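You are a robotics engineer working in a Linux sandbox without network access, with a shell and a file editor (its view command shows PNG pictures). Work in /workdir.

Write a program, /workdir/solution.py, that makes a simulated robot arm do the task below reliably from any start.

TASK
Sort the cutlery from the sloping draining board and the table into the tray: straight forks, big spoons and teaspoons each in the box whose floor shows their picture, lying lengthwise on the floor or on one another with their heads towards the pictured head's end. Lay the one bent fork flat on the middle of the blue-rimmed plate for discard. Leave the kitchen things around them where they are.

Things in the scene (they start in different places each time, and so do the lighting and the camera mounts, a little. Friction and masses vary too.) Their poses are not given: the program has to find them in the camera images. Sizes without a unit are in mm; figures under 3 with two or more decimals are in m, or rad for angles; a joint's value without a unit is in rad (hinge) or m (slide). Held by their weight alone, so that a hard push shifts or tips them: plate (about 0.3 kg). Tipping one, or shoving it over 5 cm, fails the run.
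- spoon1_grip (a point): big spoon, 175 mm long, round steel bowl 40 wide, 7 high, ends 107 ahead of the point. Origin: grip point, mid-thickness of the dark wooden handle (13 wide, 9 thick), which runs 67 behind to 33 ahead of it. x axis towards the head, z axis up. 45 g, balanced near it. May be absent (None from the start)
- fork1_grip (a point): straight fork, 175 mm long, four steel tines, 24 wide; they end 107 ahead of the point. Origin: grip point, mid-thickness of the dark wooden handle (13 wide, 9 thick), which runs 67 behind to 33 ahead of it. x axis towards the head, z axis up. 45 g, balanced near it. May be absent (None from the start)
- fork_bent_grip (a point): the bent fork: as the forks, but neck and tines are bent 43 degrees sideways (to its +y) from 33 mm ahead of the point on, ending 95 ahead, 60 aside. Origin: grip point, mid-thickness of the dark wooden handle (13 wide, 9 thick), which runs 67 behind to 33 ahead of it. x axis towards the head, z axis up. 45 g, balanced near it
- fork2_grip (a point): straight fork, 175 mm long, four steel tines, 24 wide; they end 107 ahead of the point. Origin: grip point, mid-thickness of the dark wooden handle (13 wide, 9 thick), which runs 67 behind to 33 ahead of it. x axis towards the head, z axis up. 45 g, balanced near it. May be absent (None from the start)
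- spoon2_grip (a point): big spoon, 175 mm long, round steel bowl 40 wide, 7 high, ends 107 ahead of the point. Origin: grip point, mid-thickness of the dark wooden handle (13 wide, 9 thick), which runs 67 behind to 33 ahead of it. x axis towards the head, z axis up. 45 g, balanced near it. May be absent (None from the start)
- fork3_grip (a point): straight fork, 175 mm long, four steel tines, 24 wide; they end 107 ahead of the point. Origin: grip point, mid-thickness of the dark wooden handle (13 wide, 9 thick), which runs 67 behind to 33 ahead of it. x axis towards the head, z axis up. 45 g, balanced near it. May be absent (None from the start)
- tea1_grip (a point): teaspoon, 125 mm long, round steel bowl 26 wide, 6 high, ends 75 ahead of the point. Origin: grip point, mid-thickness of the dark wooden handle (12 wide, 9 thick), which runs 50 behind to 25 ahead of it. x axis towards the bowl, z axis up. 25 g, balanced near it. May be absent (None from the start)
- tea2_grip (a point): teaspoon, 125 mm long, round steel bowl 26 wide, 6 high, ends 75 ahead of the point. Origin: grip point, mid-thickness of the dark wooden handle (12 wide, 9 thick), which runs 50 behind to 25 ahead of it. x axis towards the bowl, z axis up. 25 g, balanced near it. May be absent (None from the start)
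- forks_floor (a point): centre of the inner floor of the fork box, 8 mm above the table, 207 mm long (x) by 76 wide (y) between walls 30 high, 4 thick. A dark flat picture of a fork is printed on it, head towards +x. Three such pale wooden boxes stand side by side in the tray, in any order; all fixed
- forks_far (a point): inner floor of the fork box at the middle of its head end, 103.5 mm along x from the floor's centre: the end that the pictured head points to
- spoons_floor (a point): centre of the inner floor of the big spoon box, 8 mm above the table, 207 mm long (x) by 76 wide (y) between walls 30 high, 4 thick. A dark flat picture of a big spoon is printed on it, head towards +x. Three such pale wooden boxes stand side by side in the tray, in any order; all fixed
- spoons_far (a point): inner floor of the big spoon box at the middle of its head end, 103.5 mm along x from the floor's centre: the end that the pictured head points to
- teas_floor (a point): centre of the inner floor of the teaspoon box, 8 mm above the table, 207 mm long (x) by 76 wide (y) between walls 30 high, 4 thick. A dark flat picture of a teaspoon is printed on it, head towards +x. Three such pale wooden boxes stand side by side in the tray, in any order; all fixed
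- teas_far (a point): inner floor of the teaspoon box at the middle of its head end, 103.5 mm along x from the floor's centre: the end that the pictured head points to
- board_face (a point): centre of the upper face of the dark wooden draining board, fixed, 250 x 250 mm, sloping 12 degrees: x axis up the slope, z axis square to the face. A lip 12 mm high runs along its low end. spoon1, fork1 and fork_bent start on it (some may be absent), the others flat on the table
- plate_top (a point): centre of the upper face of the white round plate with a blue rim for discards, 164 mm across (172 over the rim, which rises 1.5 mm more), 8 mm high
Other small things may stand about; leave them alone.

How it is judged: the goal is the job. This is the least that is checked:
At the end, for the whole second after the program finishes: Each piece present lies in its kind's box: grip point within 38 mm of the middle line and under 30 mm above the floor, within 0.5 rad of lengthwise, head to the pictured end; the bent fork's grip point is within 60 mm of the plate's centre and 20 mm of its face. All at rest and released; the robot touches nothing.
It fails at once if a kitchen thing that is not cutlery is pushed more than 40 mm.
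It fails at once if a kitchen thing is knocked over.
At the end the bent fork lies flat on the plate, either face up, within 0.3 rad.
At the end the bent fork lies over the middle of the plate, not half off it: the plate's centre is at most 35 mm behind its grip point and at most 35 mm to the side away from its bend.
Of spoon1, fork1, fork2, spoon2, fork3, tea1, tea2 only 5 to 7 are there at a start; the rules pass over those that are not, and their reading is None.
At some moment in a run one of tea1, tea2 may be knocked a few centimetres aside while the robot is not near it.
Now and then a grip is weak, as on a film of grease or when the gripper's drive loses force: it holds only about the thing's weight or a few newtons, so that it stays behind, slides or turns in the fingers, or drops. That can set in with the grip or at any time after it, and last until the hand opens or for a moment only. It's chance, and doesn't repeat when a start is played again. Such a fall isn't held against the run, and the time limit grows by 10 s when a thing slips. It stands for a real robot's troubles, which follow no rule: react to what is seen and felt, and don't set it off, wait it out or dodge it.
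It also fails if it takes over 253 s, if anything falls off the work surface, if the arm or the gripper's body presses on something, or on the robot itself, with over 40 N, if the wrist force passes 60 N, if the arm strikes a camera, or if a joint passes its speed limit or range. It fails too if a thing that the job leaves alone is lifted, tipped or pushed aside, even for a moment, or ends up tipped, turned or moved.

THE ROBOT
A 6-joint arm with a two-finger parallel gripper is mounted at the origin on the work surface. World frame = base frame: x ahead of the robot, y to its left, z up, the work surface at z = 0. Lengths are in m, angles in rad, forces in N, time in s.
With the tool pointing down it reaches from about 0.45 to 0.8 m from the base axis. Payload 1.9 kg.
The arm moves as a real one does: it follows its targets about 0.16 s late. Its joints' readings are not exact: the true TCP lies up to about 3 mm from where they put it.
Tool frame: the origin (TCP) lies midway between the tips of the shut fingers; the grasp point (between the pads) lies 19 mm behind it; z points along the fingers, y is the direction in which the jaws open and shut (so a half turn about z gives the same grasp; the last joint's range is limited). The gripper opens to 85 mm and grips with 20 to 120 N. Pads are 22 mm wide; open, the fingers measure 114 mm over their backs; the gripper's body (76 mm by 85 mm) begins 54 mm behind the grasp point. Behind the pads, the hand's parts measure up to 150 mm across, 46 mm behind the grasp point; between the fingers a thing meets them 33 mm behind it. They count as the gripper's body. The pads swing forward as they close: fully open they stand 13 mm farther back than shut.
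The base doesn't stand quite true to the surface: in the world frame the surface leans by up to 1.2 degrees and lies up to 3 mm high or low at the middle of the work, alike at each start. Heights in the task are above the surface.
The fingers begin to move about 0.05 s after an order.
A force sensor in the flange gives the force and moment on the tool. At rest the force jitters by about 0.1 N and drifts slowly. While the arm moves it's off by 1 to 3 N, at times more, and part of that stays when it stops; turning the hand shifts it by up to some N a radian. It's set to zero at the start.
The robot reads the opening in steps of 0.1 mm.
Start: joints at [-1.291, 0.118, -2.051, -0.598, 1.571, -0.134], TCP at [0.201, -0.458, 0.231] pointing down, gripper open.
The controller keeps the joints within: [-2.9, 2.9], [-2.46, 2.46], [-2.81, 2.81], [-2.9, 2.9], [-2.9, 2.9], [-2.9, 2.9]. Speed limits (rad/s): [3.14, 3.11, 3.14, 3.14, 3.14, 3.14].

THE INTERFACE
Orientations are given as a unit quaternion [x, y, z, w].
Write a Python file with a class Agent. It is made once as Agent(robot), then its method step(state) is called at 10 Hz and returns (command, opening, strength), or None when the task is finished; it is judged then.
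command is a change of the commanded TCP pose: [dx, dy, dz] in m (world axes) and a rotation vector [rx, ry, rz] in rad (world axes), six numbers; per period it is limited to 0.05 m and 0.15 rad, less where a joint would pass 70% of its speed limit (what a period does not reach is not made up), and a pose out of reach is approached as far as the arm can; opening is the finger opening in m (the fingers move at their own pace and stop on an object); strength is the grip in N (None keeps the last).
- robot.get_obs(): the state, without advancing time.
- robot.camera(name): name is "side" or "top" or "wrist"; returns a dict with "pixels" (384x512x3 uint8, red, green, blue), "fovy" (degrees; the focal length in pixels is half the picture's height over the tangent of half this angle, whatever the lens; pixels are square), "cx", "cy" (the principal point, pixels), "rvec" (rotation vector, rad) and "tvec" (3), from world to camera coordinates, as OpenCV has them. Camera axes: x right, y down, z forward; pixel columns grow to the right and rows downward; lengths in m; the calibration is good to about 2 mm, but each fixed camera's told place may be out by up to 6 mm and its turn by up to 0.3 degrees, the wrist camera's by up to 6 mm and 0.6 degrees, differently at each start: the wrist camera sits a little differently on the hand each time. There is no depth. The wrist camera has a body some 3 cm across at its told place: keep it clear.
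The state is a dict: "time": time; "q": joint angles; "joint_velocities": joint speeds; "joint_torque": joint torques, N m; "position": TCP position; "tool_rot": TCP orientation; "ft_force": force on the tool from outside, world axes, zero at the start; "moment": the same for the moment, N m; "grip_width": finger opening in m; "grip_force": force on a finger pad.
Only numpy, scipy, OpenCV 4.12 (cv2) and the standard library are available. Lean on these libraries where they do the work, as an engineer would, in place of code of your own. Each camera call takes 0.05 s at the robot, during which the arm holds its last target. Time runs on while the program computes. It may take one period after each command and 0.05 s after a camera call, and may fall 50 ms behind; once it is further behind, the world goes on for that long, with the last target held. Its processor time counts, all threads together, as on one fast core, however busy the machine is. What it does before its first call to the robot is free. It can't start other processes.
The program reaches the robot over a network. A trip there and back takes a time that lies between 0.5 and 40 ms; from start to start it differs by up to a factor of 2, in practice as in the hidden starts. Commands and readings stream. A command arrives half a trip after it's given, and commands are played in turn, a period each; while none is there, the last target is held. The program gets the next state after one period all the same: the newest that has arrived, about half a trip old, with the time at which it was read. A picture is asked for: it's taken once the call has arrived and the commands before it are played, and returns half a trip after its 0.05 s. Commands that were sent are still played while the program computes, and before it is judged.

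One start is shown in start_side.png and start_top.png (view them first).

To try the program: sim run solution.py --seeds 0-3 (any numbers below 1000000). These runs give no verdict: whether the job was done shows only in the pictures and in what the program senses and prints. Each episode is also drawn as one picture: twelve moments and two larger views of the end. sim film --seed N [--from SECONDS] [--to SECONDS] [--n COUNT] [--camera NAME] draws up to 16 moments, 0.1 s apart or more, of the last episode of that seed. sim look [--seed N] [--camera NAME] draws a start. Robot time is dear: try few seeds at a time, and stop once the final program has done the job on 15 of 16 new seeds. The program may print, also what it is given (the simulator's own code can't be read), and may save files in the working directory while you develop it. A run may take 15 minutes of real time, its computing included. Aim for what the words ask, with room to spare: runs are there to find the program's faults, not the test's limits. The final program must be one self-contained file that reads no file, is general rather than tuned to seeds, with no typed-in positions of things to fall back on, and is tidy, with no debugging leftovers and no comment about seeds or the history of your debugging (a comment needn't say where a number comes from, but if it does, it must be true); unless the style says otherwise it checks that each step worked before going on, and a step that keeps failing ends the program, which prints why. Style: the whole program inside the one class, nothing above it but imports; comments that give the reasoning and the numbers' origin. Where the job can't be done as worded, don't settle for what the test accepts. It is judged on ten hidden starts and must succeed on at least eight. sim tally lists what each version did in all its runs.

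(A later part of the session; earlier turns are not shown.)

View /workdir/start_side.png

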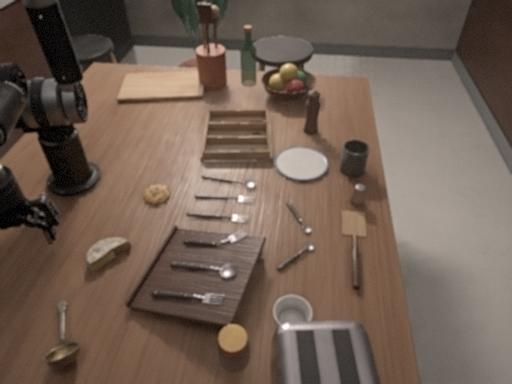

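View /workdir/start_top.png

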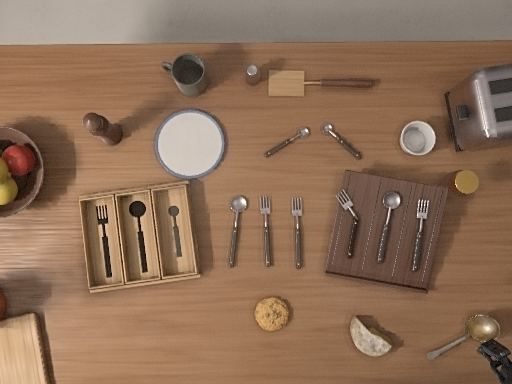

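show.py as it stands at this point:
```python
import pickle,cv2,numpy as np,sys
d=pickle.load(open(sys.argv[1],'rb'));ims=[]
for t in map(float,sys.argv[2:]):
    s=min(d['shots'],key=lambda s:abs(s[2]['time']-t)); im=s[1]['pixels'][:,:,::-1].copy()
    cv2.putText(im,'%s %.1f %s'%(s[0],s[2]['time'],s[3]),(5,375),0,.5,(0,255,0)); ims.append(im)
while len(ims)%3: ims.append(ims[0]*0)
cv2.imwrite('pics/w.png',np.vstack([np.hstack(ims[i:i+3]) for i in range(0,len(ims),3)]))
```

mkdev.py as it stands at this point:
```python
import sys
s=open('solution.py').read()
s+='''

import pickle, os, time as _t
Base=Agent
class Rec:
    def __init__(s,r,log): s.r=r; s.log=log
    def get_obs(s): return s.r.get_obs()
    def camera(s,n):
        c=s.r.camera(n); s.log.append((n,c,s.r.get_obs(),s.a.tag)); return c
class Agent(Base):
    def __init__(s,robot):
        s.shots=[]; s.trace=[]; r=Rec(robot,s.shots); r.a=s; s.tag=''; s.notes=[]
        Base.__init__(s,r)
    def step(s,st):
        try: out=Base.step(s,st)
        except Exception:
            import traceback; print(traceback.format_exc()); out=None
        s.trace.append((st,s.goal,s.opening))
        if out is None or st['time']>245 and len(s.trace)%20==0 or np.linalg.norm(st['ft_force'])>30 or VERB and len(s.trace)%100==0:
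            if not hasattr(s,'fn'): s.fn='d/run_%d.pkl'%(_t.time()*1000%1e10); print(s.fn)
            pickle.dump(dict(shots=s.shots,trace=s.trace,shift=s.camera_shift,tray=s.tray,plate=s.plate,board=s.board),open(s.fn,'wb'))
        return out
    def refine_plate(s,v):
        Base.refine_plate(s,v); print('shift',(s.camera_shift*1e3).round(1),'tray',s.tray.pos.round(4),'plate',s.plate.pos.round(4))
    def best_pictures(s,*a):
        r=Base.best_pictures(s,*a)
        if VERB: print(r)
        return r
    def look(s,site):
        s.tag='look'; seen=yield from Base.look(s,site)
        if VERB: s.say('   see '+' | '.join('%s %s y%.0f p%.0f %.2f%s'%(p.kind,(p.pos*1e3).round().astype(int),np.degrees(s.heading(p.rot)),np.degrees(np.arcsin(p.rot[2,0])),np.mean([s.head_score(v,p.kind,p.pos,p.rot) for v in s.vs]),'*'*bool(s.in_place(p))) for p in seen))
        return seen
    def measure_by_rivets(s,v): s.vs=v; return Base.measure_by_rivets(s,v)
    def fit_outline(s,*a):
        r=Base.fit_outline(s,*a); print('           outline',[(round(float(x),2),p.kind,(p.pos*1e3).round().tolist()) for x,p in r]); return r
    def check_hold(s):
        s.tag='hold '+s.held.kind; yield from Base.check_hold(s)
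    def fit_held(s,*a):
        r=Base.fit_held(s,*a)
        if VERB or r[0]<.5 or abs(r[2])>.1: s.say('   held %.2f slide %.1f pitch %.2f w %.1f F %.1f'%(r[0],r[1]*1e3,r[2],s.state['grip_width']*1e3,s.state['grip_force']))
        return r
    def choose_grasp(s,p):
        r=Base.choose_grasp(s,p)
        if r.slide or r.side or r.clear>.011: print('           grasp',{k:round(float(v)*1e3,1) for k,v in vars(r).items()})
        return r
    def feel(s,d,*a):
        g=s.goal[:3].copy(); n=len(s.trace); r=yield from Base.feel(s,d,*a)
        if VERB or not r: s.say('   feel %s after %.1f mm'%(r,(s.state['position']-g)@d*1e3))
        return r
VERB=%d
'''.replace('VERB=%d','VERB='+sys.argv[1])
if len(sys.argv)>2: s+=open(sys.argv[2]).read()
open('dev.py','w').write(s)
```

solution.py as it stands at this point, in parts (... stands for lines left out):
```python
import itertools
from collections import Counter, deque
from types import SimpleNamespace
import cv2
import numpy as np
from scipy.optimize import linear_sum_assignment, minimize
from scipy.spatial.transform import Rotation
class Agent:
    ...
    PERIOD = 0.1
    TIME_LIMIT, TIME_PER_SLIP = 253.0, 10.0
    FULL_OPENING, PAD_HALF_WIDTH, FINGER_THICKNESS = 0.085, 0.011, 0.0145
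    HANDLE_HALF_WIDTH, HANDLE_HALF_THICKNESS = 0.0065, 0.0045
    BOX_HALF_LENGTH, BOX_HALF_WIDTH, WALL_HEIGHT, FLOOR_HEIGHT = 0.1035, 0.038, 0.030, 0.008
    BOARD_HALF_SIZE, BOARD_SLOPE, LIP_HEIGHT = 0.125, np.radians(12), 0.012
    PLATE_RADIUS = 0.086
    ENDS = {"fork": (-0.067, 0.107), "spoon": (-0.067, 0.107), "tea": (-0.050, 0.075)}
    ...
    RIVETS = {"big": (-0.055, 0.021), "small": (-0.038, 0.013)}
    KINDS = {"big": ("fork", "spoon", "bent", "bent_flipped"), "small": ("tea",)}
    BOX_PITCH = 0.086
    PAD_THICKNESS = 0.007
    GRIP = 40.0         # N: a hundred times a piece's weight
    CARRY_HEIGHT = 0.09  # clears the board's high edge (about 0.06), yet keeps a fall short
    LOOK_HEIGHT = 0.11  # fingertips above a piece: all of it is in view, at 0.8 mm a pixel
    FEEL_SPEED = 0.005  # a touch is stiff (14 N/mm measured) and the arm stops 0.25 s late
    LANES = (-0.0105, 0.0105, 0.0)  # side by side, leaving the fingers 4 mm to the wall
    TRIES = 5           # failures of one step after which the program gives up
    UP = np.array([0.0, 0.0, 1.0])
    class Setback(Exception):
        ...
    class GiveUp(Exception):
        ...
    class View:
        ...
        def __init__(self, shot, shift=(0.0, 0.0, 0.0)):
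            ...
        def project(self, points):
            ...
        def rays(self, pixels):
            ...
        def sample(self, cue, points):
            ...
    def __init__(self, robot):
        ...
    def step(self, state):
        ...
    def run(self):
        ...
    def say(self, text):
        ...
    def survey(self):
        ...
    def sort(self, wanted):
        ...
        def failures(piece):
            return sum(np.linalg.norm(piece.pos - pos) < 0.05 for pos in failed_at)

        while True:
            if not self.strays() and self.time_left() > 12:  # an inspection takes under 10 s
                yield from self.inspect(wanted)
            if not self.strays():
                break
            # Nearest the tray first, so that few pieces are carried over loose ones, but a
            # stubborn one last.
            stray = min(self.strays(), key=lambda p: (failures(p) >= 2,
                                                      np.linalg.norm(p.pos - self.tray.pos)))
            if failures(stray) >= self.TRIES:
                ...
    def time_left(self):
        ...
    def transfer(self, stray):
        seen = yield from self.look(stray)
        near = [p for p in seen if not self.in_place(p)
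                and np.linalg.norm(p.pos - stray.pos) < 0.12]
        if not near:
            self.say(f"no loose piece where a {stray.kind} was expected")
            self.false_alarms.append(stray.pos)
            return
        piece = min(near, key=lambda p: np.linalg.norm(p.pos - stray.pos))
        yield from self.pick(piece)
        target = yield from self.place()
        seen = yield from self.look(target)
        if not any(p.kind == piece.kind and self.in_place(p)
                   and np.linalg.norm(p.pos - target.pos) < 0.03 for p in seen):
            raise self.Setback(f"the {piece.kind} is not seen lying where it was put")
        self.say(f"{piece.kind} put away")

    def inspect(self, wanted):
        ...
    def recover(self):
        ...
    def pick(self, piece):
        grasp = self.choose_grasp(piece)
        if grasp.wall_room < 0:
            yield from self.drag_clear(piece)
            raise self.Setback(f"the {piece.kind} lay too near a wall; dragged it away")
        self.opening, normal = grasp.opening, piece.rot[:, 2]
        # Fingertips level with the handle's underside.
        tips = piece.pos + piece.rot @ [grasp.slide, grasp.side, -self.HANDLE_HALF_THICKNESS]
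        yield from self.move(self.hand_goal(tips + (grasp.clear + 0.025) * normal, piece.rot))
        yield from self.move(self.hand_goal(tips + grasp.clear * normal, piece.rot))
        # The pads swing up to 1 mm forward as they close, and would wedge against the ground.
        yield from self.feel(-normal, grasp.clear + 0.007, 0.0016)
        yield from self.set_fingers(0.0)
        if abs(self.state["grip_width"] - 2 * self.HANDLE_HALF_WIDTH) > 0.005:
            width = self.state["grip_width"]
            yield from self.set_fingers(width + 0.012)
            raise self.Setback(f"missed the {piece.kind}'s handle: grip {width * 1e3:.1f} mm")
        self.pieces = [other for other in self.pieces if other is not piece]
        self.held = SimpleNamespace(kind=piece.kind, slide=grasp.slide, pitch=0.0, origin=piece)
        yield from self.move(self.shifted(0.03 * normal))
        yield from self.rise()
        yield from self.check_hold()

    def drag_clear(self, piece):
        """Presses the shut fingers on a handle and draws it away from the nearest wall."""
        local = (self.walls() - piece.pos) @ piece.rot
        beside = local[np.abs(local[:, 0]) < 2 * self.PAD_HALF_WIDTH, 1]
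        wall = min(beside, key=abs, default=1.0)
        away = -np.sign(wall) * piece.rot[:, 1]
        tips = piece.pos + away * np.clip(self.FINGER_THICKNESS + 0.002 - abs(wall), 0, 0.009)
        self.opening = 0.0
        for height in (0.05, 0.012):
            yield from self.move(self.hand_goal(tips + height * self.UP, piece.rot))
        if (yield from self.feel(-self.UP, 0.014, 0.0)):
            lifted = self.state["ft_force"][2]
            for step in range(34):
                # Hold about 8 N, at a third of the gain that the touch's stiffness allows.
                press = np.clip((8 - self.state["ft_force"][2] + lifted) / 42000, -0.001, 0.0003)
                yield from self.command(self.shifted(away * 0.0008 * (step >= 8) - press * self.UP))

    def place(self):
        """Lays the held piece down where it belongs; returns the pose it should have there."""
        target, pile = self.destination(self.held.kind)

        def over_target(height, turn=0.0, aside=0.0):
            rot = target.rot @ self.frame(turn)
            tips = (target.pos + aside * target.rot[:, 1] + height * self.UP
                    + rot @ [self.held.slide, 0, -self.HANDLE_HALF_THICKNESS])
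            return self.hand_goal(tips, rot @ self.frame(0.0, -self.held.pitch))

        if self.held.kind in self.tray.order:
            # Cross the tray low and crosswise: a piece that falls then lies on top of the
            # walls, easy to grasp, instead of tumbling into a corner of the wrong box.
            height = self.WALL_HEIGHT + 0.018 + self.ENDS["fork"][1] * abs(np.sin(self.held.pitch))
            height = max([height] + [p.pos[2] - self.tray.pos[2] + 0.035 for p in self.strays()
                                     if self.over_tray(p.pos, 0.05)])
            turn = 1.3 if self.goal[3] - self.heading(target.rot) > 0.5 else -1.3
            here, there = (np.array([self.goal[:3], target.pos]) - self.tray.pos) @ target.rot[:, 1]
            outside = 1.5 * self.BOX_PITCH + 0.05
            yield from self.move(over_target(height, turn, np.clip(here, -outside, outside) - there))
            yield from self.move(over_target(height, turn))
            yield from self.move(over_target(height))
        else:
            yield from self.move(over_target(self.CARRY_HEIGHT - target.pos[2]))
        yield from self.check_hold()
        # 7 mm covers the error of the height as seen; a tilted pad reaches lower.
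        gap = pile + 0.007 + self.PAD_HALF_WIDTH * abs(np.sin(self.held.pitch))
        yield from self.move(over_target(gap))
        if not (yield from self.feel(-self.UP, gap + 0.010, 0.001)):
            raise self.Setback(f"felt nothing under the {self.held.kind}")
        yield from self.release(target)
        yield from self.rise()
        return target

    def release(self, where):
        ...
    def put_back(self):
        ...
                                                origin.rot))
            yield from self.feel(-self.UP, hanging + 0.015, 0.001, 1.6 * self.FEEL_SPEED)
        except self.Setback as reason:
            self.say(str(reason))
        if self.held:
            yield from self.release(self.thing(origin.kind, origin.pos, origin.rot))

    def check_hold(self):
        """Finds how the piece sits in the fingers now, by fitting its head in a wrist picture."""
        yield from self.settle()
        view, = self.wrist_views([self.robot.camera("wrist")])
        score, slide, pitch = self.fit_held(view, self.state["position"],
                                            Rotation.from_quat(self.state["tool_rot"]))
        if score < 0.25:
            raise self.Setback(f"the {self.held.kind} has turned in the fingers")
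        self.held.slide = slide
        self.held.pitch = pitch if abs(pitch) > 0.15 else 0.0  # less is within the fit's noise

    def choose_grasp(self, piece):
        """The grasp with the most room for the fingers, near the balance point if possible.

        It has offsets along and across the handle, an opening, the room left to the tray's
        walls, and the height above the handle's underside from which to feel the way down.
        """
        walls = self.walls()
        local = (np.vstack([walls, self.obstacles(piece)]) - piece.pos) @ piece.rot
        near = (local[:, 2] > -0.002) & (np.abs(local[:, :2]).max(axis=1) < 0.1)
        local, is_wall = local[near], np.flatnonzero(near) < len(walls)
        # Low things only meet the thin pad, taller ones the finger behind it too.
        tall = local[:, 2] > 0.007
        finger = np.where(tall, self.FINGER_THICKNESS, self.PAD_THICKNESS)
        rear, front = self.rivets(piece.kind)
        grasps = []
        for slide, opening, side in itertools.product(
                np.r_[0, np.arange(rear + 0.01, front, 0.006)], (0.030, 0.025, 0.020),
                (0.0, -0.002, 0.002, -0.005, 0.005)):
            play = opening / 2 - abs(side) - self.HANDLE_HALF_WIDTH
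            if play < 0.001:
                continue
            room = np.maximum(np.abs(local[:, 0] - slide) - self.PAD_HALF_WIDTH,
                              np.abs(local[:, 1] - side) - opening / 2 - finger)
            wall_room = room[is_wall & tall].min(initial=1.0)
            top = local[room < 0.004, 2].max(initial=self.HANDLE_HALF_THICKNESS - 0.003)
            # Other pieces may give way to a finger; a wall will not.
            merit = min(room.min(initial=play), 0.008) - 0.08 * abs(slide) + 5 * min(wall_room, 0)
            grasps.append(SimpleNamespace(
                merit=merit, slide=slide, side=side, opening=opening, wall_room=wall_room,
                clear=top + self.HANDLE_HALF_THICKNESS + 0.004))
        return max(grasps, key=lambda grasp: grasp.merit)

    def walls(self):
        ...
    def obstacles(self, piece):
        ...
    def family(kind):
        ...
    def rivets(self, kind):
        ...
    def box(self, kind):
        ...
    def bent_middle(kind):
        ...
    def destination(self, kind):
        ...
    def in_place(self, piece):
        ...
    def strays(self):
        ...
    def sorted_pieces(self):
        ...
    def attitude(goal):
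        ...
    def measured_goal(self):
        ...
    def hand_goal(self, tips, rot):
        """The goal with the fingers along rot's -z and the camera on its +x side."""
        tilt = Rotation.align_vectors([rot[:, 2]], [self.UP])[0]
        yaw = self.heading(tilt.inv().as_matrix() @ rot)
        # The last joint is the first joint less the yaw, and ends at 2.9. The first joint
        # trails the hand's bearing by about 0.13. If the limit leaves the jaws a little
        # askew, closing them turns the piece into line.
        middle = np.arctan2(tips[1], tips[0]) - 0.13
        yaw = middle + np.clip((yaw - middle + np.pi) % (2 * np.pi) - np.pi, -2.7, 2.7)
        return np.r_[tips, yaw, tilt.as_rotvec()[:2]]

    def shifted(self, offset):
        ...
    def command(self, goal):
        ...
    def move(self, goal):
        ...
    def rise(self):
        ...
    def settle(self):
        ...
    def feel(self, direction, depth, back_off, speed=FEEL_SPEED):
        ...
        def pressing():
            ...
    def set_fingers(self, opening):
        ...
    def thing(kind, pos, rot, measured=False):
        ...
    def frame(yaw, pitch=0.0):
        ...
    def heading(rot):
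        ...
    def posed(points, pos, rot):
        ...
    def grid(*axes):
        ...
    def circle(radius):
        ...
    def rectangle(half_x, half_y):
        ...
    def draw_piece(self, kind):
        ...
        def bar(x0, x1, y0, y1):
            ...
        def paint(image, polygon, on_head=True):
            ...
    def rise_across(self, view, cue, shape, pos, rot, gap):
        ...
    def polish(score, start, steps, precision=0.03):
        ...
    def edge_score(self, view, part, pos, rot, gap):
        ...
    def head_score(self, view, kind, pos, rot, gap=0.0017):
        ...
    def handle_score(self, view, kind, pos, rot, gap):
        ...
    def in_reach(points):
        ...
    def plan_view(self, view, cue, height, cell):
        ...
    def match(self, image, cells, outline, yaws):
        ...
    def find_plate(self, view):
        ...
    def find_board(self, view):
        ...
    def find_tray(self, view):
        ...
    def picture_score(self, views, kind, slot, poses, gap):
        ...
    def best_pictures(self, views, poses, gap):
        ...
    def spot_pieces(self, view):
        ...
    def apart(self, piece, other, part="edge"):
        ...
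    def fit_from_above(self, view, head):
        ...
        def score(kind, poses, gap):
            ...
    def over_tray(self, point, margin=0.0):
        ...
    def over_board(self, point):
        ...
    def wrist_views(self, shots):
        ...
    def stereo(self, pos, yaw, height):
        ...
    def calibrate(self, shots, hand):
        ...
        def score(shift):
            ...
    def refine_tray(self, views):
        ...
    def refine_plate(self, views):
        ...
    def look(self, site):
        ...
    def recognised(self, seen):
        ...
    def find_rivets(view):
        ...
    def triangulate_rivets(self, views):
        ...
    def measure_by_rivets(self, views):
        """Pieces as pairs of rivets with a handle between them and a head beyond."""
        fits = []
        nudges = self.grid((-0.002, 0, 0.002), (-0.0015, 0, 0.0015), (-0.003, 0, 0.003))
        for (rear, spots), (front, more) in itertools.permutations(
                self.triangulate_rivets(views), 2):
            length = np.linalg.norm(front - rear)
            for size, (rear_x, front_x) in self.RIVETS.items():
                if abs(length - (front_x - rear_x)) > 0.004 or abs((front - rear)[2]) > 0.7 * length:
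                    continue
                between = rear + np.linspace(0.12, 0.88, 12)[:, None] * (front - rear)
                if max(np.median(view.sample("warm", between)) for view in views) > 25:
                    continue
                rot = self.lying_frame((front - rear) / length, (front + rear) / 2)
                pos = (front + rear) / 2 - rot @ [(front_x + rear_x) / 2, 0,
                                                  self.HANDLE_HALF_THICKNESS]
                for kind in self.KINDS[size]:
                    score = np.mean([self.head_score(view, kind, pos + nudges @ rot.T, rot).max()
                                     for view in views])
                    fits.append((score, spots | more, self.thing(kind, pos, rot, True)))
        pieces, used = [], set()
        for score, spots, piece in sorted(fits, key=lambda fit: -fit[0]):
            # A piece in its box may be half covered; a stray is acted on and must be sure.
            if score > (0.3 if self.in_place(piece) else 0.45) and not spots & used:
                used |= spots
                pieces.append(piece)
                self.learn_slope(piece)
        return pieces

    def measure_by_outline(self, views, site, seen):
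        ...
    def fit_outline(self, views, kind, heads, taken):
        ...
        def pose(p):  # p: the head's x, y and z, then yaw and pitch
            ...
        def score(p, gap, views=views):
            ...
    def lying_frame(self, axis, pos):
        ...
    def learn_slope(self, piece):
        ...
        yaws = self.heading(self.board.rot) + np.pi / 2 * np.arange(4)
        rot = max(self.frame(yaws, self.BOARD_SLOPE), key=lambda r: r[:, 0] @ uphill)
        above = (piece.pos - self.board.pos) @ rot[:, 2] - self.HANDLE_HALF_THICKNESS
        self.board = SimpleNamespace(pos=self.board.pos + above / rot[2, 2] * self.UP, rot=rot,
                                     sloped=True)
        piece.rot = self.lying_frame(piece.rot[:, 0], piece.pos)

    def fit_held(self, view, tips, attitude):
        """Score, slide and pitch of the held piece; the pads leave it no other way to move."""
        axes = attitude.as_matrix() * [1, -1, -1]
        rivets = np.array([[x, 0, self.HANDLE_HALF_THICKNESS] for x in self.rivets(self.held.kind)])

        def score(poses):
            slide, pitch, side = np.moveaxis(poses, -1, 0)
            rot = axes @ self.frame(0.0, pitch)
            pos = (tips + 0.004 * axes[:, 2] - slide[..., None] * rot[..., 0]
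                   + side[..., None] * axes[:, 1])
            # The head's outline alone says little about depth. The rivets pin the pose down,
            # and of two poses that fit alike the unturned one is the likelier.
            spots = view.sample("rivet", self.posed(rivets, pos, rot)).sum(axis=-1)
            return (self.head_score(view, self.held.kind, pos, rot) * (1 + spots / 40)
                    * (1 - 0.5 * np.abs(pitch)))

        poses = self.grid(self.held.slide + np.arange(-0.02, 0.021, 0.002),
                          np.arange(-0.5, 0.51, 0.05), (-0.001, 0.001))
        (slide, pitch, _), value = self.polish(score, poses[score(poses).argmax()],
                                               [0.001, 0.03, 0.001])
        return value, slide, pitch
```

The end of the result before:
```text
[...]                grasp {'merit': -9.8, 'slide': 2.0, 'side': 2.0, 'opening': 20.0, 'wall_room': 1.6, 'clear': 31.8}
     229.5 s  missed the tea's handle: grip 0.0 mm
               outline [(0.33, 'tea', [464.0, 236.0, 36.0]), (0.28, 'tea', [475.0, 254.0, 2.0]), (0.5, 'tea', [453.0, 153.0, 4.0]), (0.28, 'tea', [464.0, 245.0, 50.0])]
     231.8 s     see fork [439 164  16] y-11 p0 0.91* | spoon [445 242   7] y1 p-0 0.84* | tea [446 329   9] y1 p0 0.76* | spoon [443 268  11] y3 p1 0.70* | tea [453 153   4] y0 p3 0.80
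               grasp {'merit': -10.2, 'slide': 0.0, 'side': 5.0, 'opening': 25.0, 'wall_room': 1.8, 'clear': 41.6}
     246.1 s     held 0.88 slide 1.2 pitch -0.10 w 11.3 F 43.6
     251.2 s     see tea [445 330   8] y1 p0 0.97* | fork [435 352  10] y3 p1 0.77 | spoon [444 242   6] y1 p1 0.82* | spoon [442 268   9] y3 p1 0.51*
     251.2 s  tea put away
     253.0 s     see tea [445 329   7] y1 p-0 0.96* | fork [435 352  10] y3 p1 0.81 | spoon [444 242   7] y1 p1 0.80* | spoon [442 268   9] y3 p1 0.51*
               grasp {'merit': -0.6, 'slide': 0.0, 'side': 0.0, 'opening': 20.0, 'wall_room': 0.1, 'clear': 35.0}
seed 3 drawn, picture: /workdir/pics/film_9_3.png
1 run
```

```bash
cd /workdir; python3 show.py d/run_9220072281.pkl 23.1 53.4 84.3 91.3 135 177.4 198.8 219 231.7 241 246 251.2
```

View /workdir/pics/w.png

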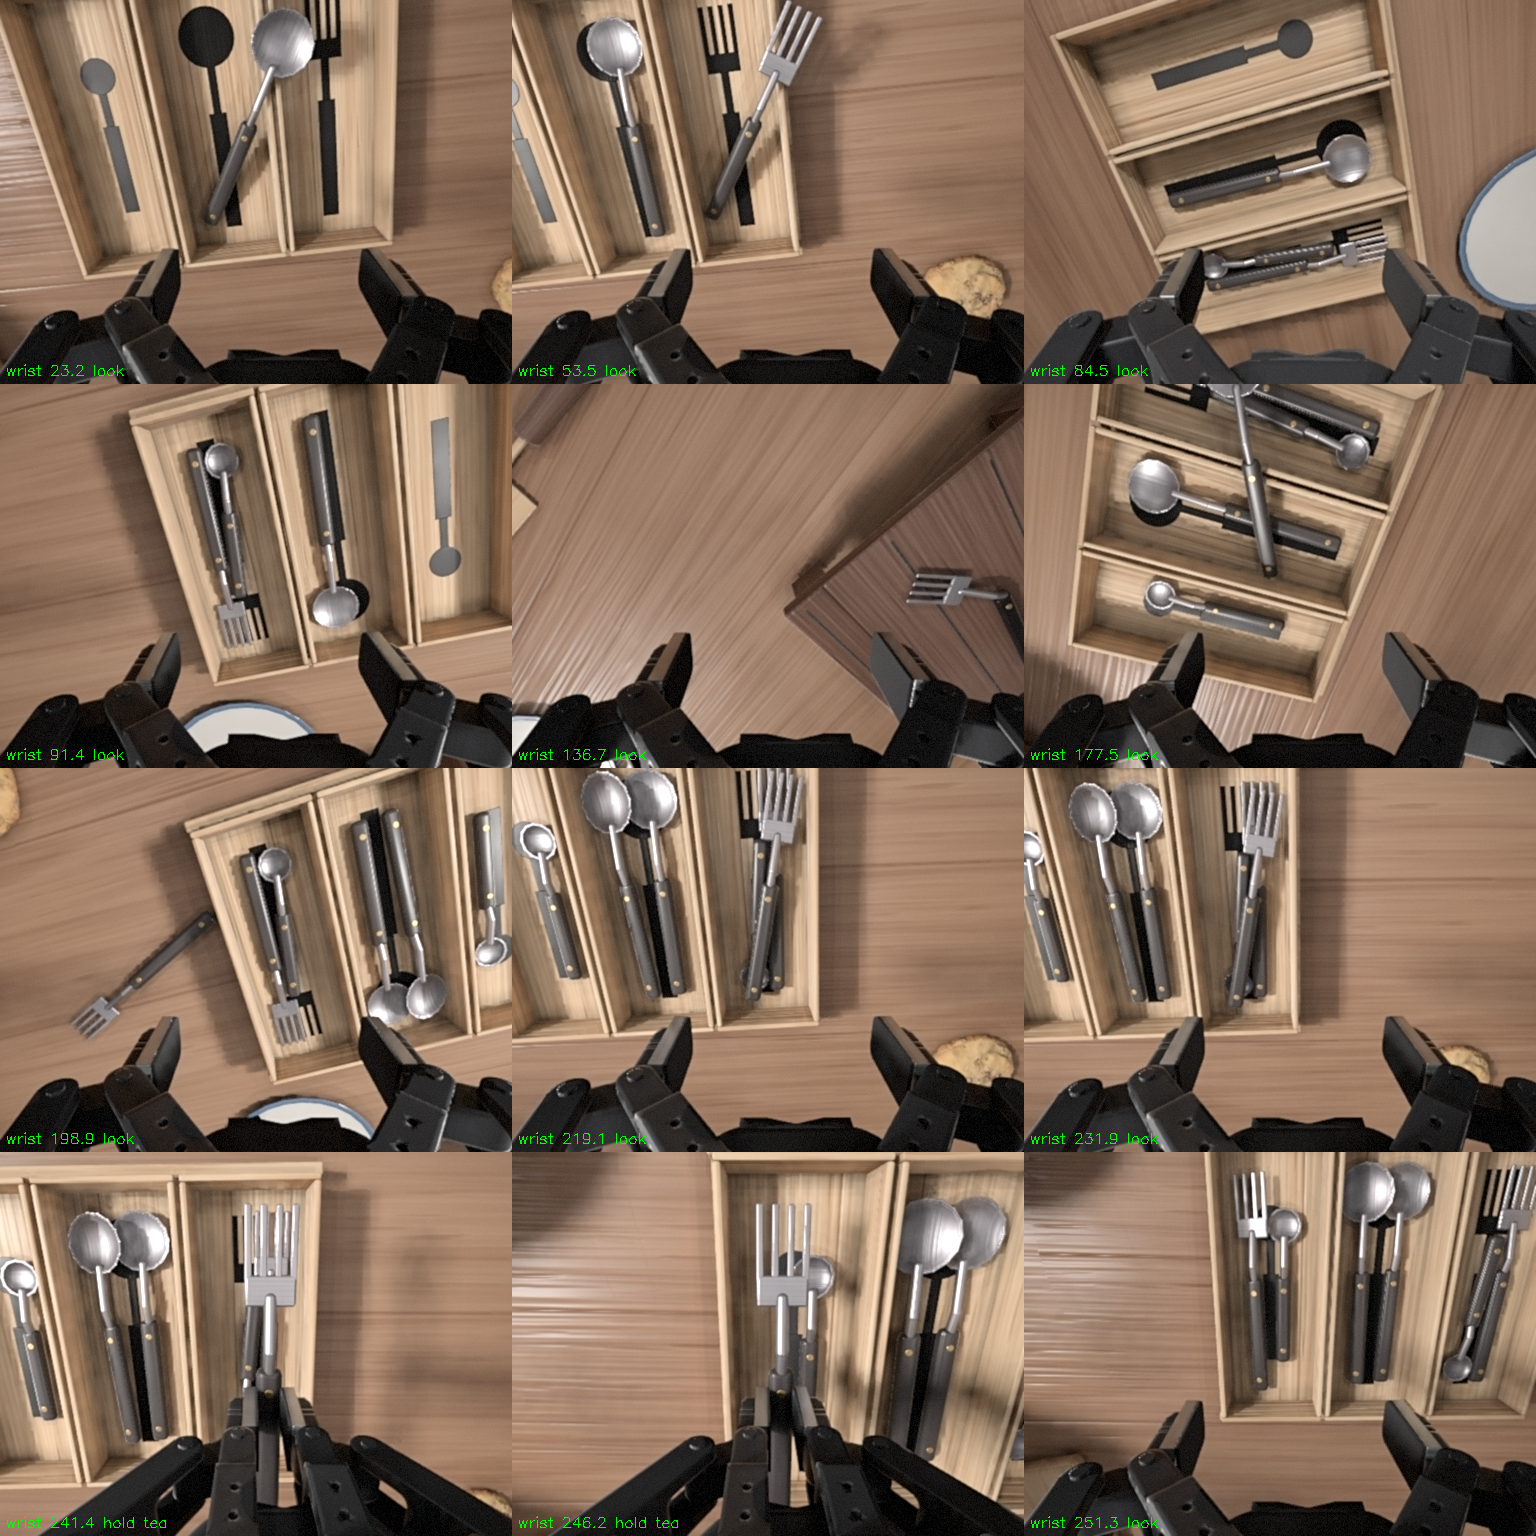

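```bash
cd /workdir; python3 - <<'E'
s=open('solution.py').read()
def rep(a,b):
    global s
    assert a in s,a
    s=s.replace(a,b)
def between(a,b,new):
    global s
    i=s.index(a); j=s.index(b,i); s=s[:i]+new+s[j:]
between("            # Nearest the tray first, so","            if failures(stray) >=",'''            # Teaspoons first: they are short enough to fall into a wrong box, and are easier
            # to get out of an empty one. Then outwards from the tray, so that few pieces are
            # carried over loose ones. A stubborn piece comes last.
            stray = min(self.strays(), key=lambda p: (
                failures(p) >= 3, p.kind != "tea" or self.over_board(p.pos),
                np.linalg.norm(p.pos - self.tray.pos)))
''')
rep("TRIES = 5  ","TRIES = 6  ")
rep('''        yield from self.pick(piece)
        target = yield from self.place()
        seen = yield from self.look(target)
        if not any(p.kind == piece.kind and self.in_place(p)
                   and np.linalg.norm(p.pos - target.pos) < 0.03 for p in seen):
            raise self.Setback(f"the {piece.kind} is not seen lying where it was put")
        self.say(f"{piece.kind} put away")
''','''        yield from self.pick(piece)
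        target = yield from self.place()
        seen = yield from self.look(target)
        if not any(p.kind == target.kind and self.in_place(p)
                   and np.linalg.norm(p.pos - target.pos) < 0.03 for p in seen):
            raise self.Setback(f"the {target.kind} is not seen lying where it was put")
        self.say(f"{target.kind} put away")
''')
rep('''        grasp = self.choose_grasp(piece)
        if grasp.wall_room < 0:
            yield from self.drag_clear(piece)
            raise self.Setback(f"the {piece.kind} lay too near a wall; dragged it away")
''','''        grasp = self.choose_grasp(piece)
        if grasp.merit < -0.002:
            shift = max((0.008, -0.008, 0.014, -0.014, 0.02, -0.02),
                        key=lambda y: self.choose_grasp(piece, y).merit)
            if self.choose_grasp(piece, shift).merit > grasp.merit + 0.002:
                yield from self.drag(piece, shift)
                raise self.Setback(f"no room for the fingers; dragged the {piece.kind} aside")
''')
rep("grasp.clear + 0.007, 0.0016","grasp.clear + 0.006, 0.0016")
rep('''        yield from self.move(self.shifted(0.03 * normal))
        yield from self.rise()
        yield from self.check_hold()
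''','''        yield from self.move(self.shifted(normal * (self.CARRY_HEIGHT - self.goal[2]) / normal[2]))
        yield from self.check_hold(confirm_kind=True)
''')
between("    def drag_clear","    def place(self",'''    def drag(self, piece, shift):
        """Presses the shut fingers on a handle and draws it sideways by `shift`."""
        away = np.sign(shift) * piece.rot[:, 1]
        # Stand a little to the free side, more if the finger's back would meet a wall.
        local = (self.walls() - piece.pos) @ piece.rot
        behind = -np.sign(shift) * local[np.abs(local[:, 0]) < 1.5 * self.PAD_HALF_WIDTH, 1]
        wall = behind[behind > 0].min(initial=1.0)
        tips = piece.pos + away * np.clip(self.FINGER_THICKNESS + 0.002 - wall, 0.003, 0.009)
        self.opening = 0.0
        for height in (0.05, 0.011):
            yield from self.move(self.hand_goal(tips + height * self.UP, piece.rot))
        if not (yield from self.feel(-self.UP, 0.013, 0.0)):
            return
        free, creep = self.state["ft_force"][2], 0.0008
        for step in range(-6, int(abs(shift) / creep)):  # six periods to build up the push
            # Hold about 8 N. The gain is a quarter of the touch's compliance, for the lag.
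            press = np.clip((8 - self.state["ft_force"][2] + free) / 56000, -0.001, 0.0003)
            yield from self.command(self.shifted(away * creep * (step >= 0) - press * self.UP))

''')
rep('''            turn = 1.3 if self.goal[3] - self.heading(target.rot) > 0.5 else -1.3
''','''            turn = 1.45 if self.goal[3] - self.heading(target.rot) > 0.5 else -1.45
''')
rep('''            yield from self.move(over_target(height, turn, np.clip(here, -outside, outside) - there))
            yield from self.move(over_target(height, turn))
''','''            if abs(here - there) > self.BOX_HALF_WIDTH:
                yield from self.move(over_target(height, turn,
                                                 np.clip(here, -outside, outside) - there))
                yield from self.move(over_target(height, turn))
''')
between("    def check_hold","    def choose_grasp",'''    def check_hold(self, confirm_kind=False):
        """Finds how the piece sits in the fingers now, by fitting it in a wrist picture."""
        yield from self.settle()
        view, = self.wrist_views([self.robot.camera("wrist")])
        fit = self.fit_held(view, self.held.kind)
        if confirm_kind and fit.score < 1.1:  # the right kind, face up, scores about 1.3
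            best = max((self.fit_held(view, kind) for kind in self.shapes), key=lambda f: f.score)
            fit = best if best.score > fit.score + 0.2 else fit
        if fit.score < 0.3:
            raise self.Setback(f"the {self.held.kind} has turned in the fingers")
        self.held.kind, self.held.slide = fit.kind, fit.slide
        self.held.pitch = fit.pitch if abs(fit.pitch) > 0.12 else 0.0  # less is the fit's noise

''')
rep('''    def choose_grasp(self, piece):
        """The grasp with the most room for the fingers, near the balance point if possible.

        It has offsets along and across the handle, an opening, the room left to the tray's
        walls, and the height above the handle's underside from which to feel the way down.
        """
        walls = self.walls()
        local = (np.vstack([walls, self.obstacles(piece)]) - piece.pos) @ piece.rot
''','''    def choose_grasp(self, piece, shift=0.0):
        """The grasp with the most room for the fingers, were the piece `shift` to its left.

        It has offsets along and across the handle, an opening, the height above the handle's
        underside from which to feel the way down, and a merit: the room, less a price for
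        holding the piece away from its balance point.
        """
        walls = self.walls()
        local = (np.vstack([walls, self.obstacles(piece)]) - piece.pos) @ piece.rot - [0, shift, 0]
''')
rep('''                merit=merit, slide=slide, side=side, opening=opening, wall_room=wall_room,
''','''                merit=merit, slide=slide, side=side, opening=opening,
''')
rep('''        # The last joint is the first joint less the yaw, and ends at 2.9. The first joint
        # trails the hand's bearing by about 0.13. If the limit leaves the jaws a little
        # askew, closing them turns the piece into line.
        middle = np.arctan2(tips[1], tips[0]) - 0.13
        yaw = middle + np.clip((yaw - middle + np.pi) % (2 * np.pi) - np.pi, -2.7, 2.7)
''','''        # The last joint is the first joint less the yaw, and ends at 2.9. By the joints'
        # readings the hand stands 67 mm to the left of the first joint's plane. If the limit
        # leaves the jaws a little askew, closing them turns the piece into line.
        middle = np.arctan2(tips[1], tips[0]) - np.arcsin(0.067 / np.hypot(tips[0], tips[1]))
        yaw = middle + np.clip((yaw - middle + np.pi) % (2 * np.pi) - np.pi, -2.75, 2.75)
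''')
i=s.index("    def fit_held")
s=s[:i]+'''    def fit_held(self, view, kind):
        """Slide and pitch of the held piece; the pads leave it no other way to move."""
        axes = Rotation.from_quat(self.state["tool_rot"]).as_matrix() * [1, -1, -1]
        grip = self.state["position"] + 0.004 * axes[:, 2]  # half a handle above the tips
        rivets = np.array([[x, 0, self.HANDLE_HALF_THICKNESS] for x in self.rivets(kind)])

        def score(poses):
            slide, pitch, side = np.moveaxis(poses, -1, 0)
            rot = axes @ self.frame(0.0, pitch)
            pos = grip - slide[..., None] * rot[..., 0] + side[..., None] * axes[:, 1]
            # The head's outline alone says little about depth. The rivets pin the pose down,
            # and of two poses that fit alike the unturned one is the likelier.
            spots = view.sample("rivet", self.posed(rivets, pos, rot)).sum(axis=-1)
            return (self.head_score(view, kind, pos, rot) * (1 + spots / 40)
                    * (1 - 0.5 * np.abs(pitch)))

        poses = self.grid(self.held.slide + np.arange(-0.02, 0.021, 0.002),
                          np.arange(-0.5, 0.51, 0.05), (-0.001, 0.001))
        (slide, pitch, _), value = self.polish(score, poses[score(poses).argmax()],
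                                               [0.001, 0.03, 0.001])
        return SimpleNamespace(kind=kind, score=value, slide=slide, pitch=pitch)
'''
rep('''                    fits.append((score, spots | more, self.thing(kind, pos, rot, True)))
''','''                    # Rivets of different pieces can pair up by chance: favour what is known.
                    if any(p.measured and p.kind == kind and np.linalg.norm(p.pos - pos) < 0.005
                           for p in self.pieces):
                        score *= 1.4
                    fits.append((score, spots | more, self.thing(kind, pos, rot, True)))
''')
open('solution.py','w').write(s)
s=open('mkdev.py').read()
i=s.index("    def check_hold"); j=s.index("    def feel")
s=s[:i]+'''    def check_hold(s,**k):
        s.tag='hold '+s.held.kind; yield from Base.check_hold(s,**k)
    def fit_held(s,*a):
        r=Base.fit_held(s,*a)
        if r.score<1 or abs(r.pitch)>.08 or s.state['grip_force']<30: s.say('   held %s %.2f slide %.1f pitch %.2f w %.1f F %.1f'%(r.kind,r.score,r.slide*1e3,r.pitch,s.state['grip_width']*1e3,s.state['grip_force']))
        return r
    def choose_grasp(s,p,*a):
        r=Base.choose_grasp(s,p,*a)
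        if not a and (r.slide or r.side or r.clear>.011): print('           grasp',{k:round(float(v)*1e3,1) for k,v in vars(r).items()})
        return r
    def drag(s,p,y):
        s.say('drag %.3f'%y); yield from Base.drag(s,p,y)
'''+s[j:]
s=s.replace("if VERB or not r: s.say('   feel %s after %.1f mm'%(r,(s.state['position']-g)@d*1e3))","s.notes.append('%.0f'%((s.state['position']-g)@d*1e3)+('' if r else '!'))")
s=s.replace("        if out is None or st","        if out is None: print('feels',' '.join(s.notes))\n        if out is None or st")
s=s.replace("        if VERB: print(r)\n","")
open('mkdev.py','w').write(s)
E
cat > inj4.py <<'E'
Dev=Agent
class Agent(Dev):
    n=0; used=()
    def destination(s,kind):
        t,pile=Dev.destination(s,kind)
        return t,pile
    def release(s,where):
        yield from Dev.release(s,where)
    def place(s):
        kind=s.held.kind
        if kind in s.tray.order and kind not in s.used:
            s.used+=(kind,)
            other={'tea':'fork','fork':'spoon','spoon':'tea'}[kind]
            sg={'tea':1,'fork':-1,'spoon':1}[kind]
            off={'tea':.026,'fork':.025,'spoon':.016}[kind]
            pos=s.box(other)+s.tray.rot@[-.02,sg*off,0]
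            rot=s.tray.rot
            yield from s.move(s.hand_goal(pos+[0,0,.07],rot))
            yield from s.move(s.hand_goal(pos+[0,0,.036],rot)); yield from s.settle()
            s.say('INJECT wall'); yield from s.release(s.thing(kind,pos,rot)); 
            for _ in range(4): yield s.goal
            raise s.Setback('test')
        return (yield from Dev.place(s))
E
python3 mkdev.py 1 inj4.py; sim run dev.py --seeds 4
```

```text
seed 4: ran (208.03 s, 2.23 s of it while the program computed)
  peaks (forces smoothed over 0.04 s; joint_speed as a share of its limit): {'wrist_N': 25.23, 'joint_speed': 0.52}
  printed:
    shift [ 0.2  3.2 -1.8] tray [0.4771 0.2472 0.0069] plate [0.6995 0.1584 0.003 ]
       8.3 s  6 pieces; boxes from right to left: ('tea', 'spoon', 'fork')
      11.2 s     see tea [ 675 -214   -3] y-45 p-0 0.95
    d/run_9220443672.pkl
      20.9 s  INJECT wall
      21.6 s  test
      23.8 s     see tea [458 360   9] y-2 p0 0.45
               grasp {'merit': -52.7, 'slide': 8.0, 'side': 0.0, 'opening': 30.0, 'clear': 36.0}
      23.8 s  drag -0.020
      30.4 s  no room for the fingers; dragged the tea aside
      32.8 s     see tea [458 358  10] y-2 p2 0.55
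               grasp {'merit': -50.8, 'slide': 8.0, 'side': -5.0, 'opening': 25.0, 'clear': 35.9}
      32.8 s  drag -0.020
      39.3 s  no room for the fingers; dragged the tea aside
               outline [(0.23, 'tea', [458.0, 358.0, 9.0]), (0.05, 'tea', [188.0, 454.0, -10.0]), (0.05, 'tea', [186.0, 456.0, -14.0]), (0.04, 'tea', [200.0, 453.0, -6.0])]
      41.7 s     see 
      41.7 s  no loose piece where a tea was expected
      44.6 s     see spoon [485 -33  -3] y-7 p-1 0.89 | fork [493  44  -2] y-5 p-0 0.94 | fork [494 -98  -5] y3 p2 0.92
      51.9 s  INJECT wall
      52.6 s  test
      54.8 s     see fork [458 223   8] y0 p-0 0.98 | tea [458 358  10] y-1 p-1 0.59
               grasp {'merit': -49.1, 'slide': 0.0, 'side': 5.0, 'opening': 25.0, 'clear': 37.3}
      54.8 s  drag 0.020
      61.1 s  no room for the fingers; dragged the fork aside
      63.8 s     see fork [459 240   7] y-0 p0 0.91 | tea [458 358   9] y-2 p1 0.56
               grasp {'merit': -51.1, 'slide': 8.0, 'side': -5.0, 'opening': 25.0, 'clear': 36.5}
      63.8 s  drag -0.020
      70.2 s  no room for the fingers; dragged the tea aside
      72.7 s     see fork [459 240   8] y-0 p0 0.99 | tea [458 358  10] y-2 p-0 0.55
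      89.5 s     see fork [457 323   9] y0 p0 0.99* | tea [458 358   9] y-2 p0 0.58
      89.5 s  fork put away
      92.0 s     see spoon [485 -32  -3] y-7 p1 0.96 | fork [494 -97  -4] y2 p0 0.95
      99.4 s  INJECT wall
     100.1 s  test
     102.3 s     see fork [457 323   9] y0 p-0 0.91* | tea [458 358   9] y-2 p0 0.63 | spoon [457 182   7] y-4 p0 0.77
               grasp {'merit': -24.2, 'slide': 15.0, 'side': -5.0, 'opening': 25.0, 'clear': 38.2}
     102.3 s  drag -0.020
     108.5 s  no room for the fingers; dragged the spoon aside
     110.8 s     see fork [457 323   9] y0 p-0 0.91* | tea [458 358   9] y-1 p-0 0.65 | spoon [458 169   8] y-3 p1 0.92
               grasp {'merit': 4.0, 'slide': 0.0, 'side': -2.0, 'opening': 25.0, 'clear': 10.0}
     126.4 s     see fork [457 323   9] y0 p-0 0.94* | spoon [456 238   9] y0 p1 0.99* | tea [458 358  10] y-2 p1 0.60
     126.4 s  spoon put away
     128.9 s     see fork [494 -98  -4] y2 p-0 0.99
     144.9 s     see spoon [456 238   8] y0 p-0 0.94* | fork [457 324   9] y0 p-0 0.89* | fork [456 344  13] y-0 p4 0.96* | tea [459 358  10] y-2 p1 0.52
     144.9 s  fork put away
     148.3 s     see fork [ 433 -238   32] y10 p12 0.94 | bent [ 456 -397   31] y6 p12 0.92
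               outline [(0.19, 'fork', [466.0, 253.0, 21.0]), (0.31, 'fork', [456.0, 335.0, 17.0]), (0.29, 'fork', [457.0, 336.0, 13.0]), (0.5, 'fork', [456.0, 324.0, 13.0])]
     164.4 s     see spoon [456 238   8] y1 p2 0.94* | fork [456 345  12] y-0 p2 0.95* | fork [456 325  18] y-4 p-0 0.93* | tea [459 357  10] y-2 p1 0.54
     164.4 s  fork put away
     168.6 s     see bent [ 455 -397   31] y6 p12 0.97
     176.9 s     held bent 0.92 slide -1.2 pitch -0.02 w 11.4 F 43.8
     182.6 s     see bent [689 136   8] y13 p1 0.54*
     182.6 s  bent put away
     185.4 s     see spoon [456 238   8] y1 p1 0.93* | fork [456 345  13] y-0 p3 0.92* | fork [456 325  18] y-4 p0 0.94* | tea [459 358  10] y-2 p-1 0.54
               grasp {'merit': -50.3, 'slide': 8.0, 'side': -5.0, 'opening': 25.0, 'clear': 35.8}
     185.4 s  drag -0.014
     190.7 s  no room for the fingers; dragged the tea aside
     193.0 s     see fork [456 322  19] y-7 p1 0.93* | spoon [456 238   8] y0 p-0 0.93* | fork [456 340  12] y-2 p3 0.94* | tea [459 358  10] y-2 p-1 0.59
               grasp {'merit': -51.3, 'slide': 8.0, 'side': -5.0, 'opening': 25.0, 'clear': 36.2}
     193.0 s  drag -0.014
     198.7 s  no room for the fingers; dragged the tea aside
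     201.1 s     see spoon [456 237   7] y0 p0 0.90* | tea [459 353   9] y-1 p0 0.66 | fork [457 328  12] y4 p3 0.89* | fork [458 315   9] y4 p-1 0.83* | fork [458 305  17] y2 p-2 0.64*
               grasp {'merit': -28.8, 'slide': -16.0, 'side': -5.0, 'opening': 25.0, 'clear': 36.3}
     201.1 s  drag -0.008
     206.1 s  no room for the fingers; dragged the tea aside
     206.7 s  stopping: 6 attempts on the tea have failed
    feels 7 4 4 7 4 4 8 13 7 3 7 6 6 5 7 3 8 6 1 4 4
seed 4 drawn, picture: /workdir/pics/film_10_4.png
1 run
```

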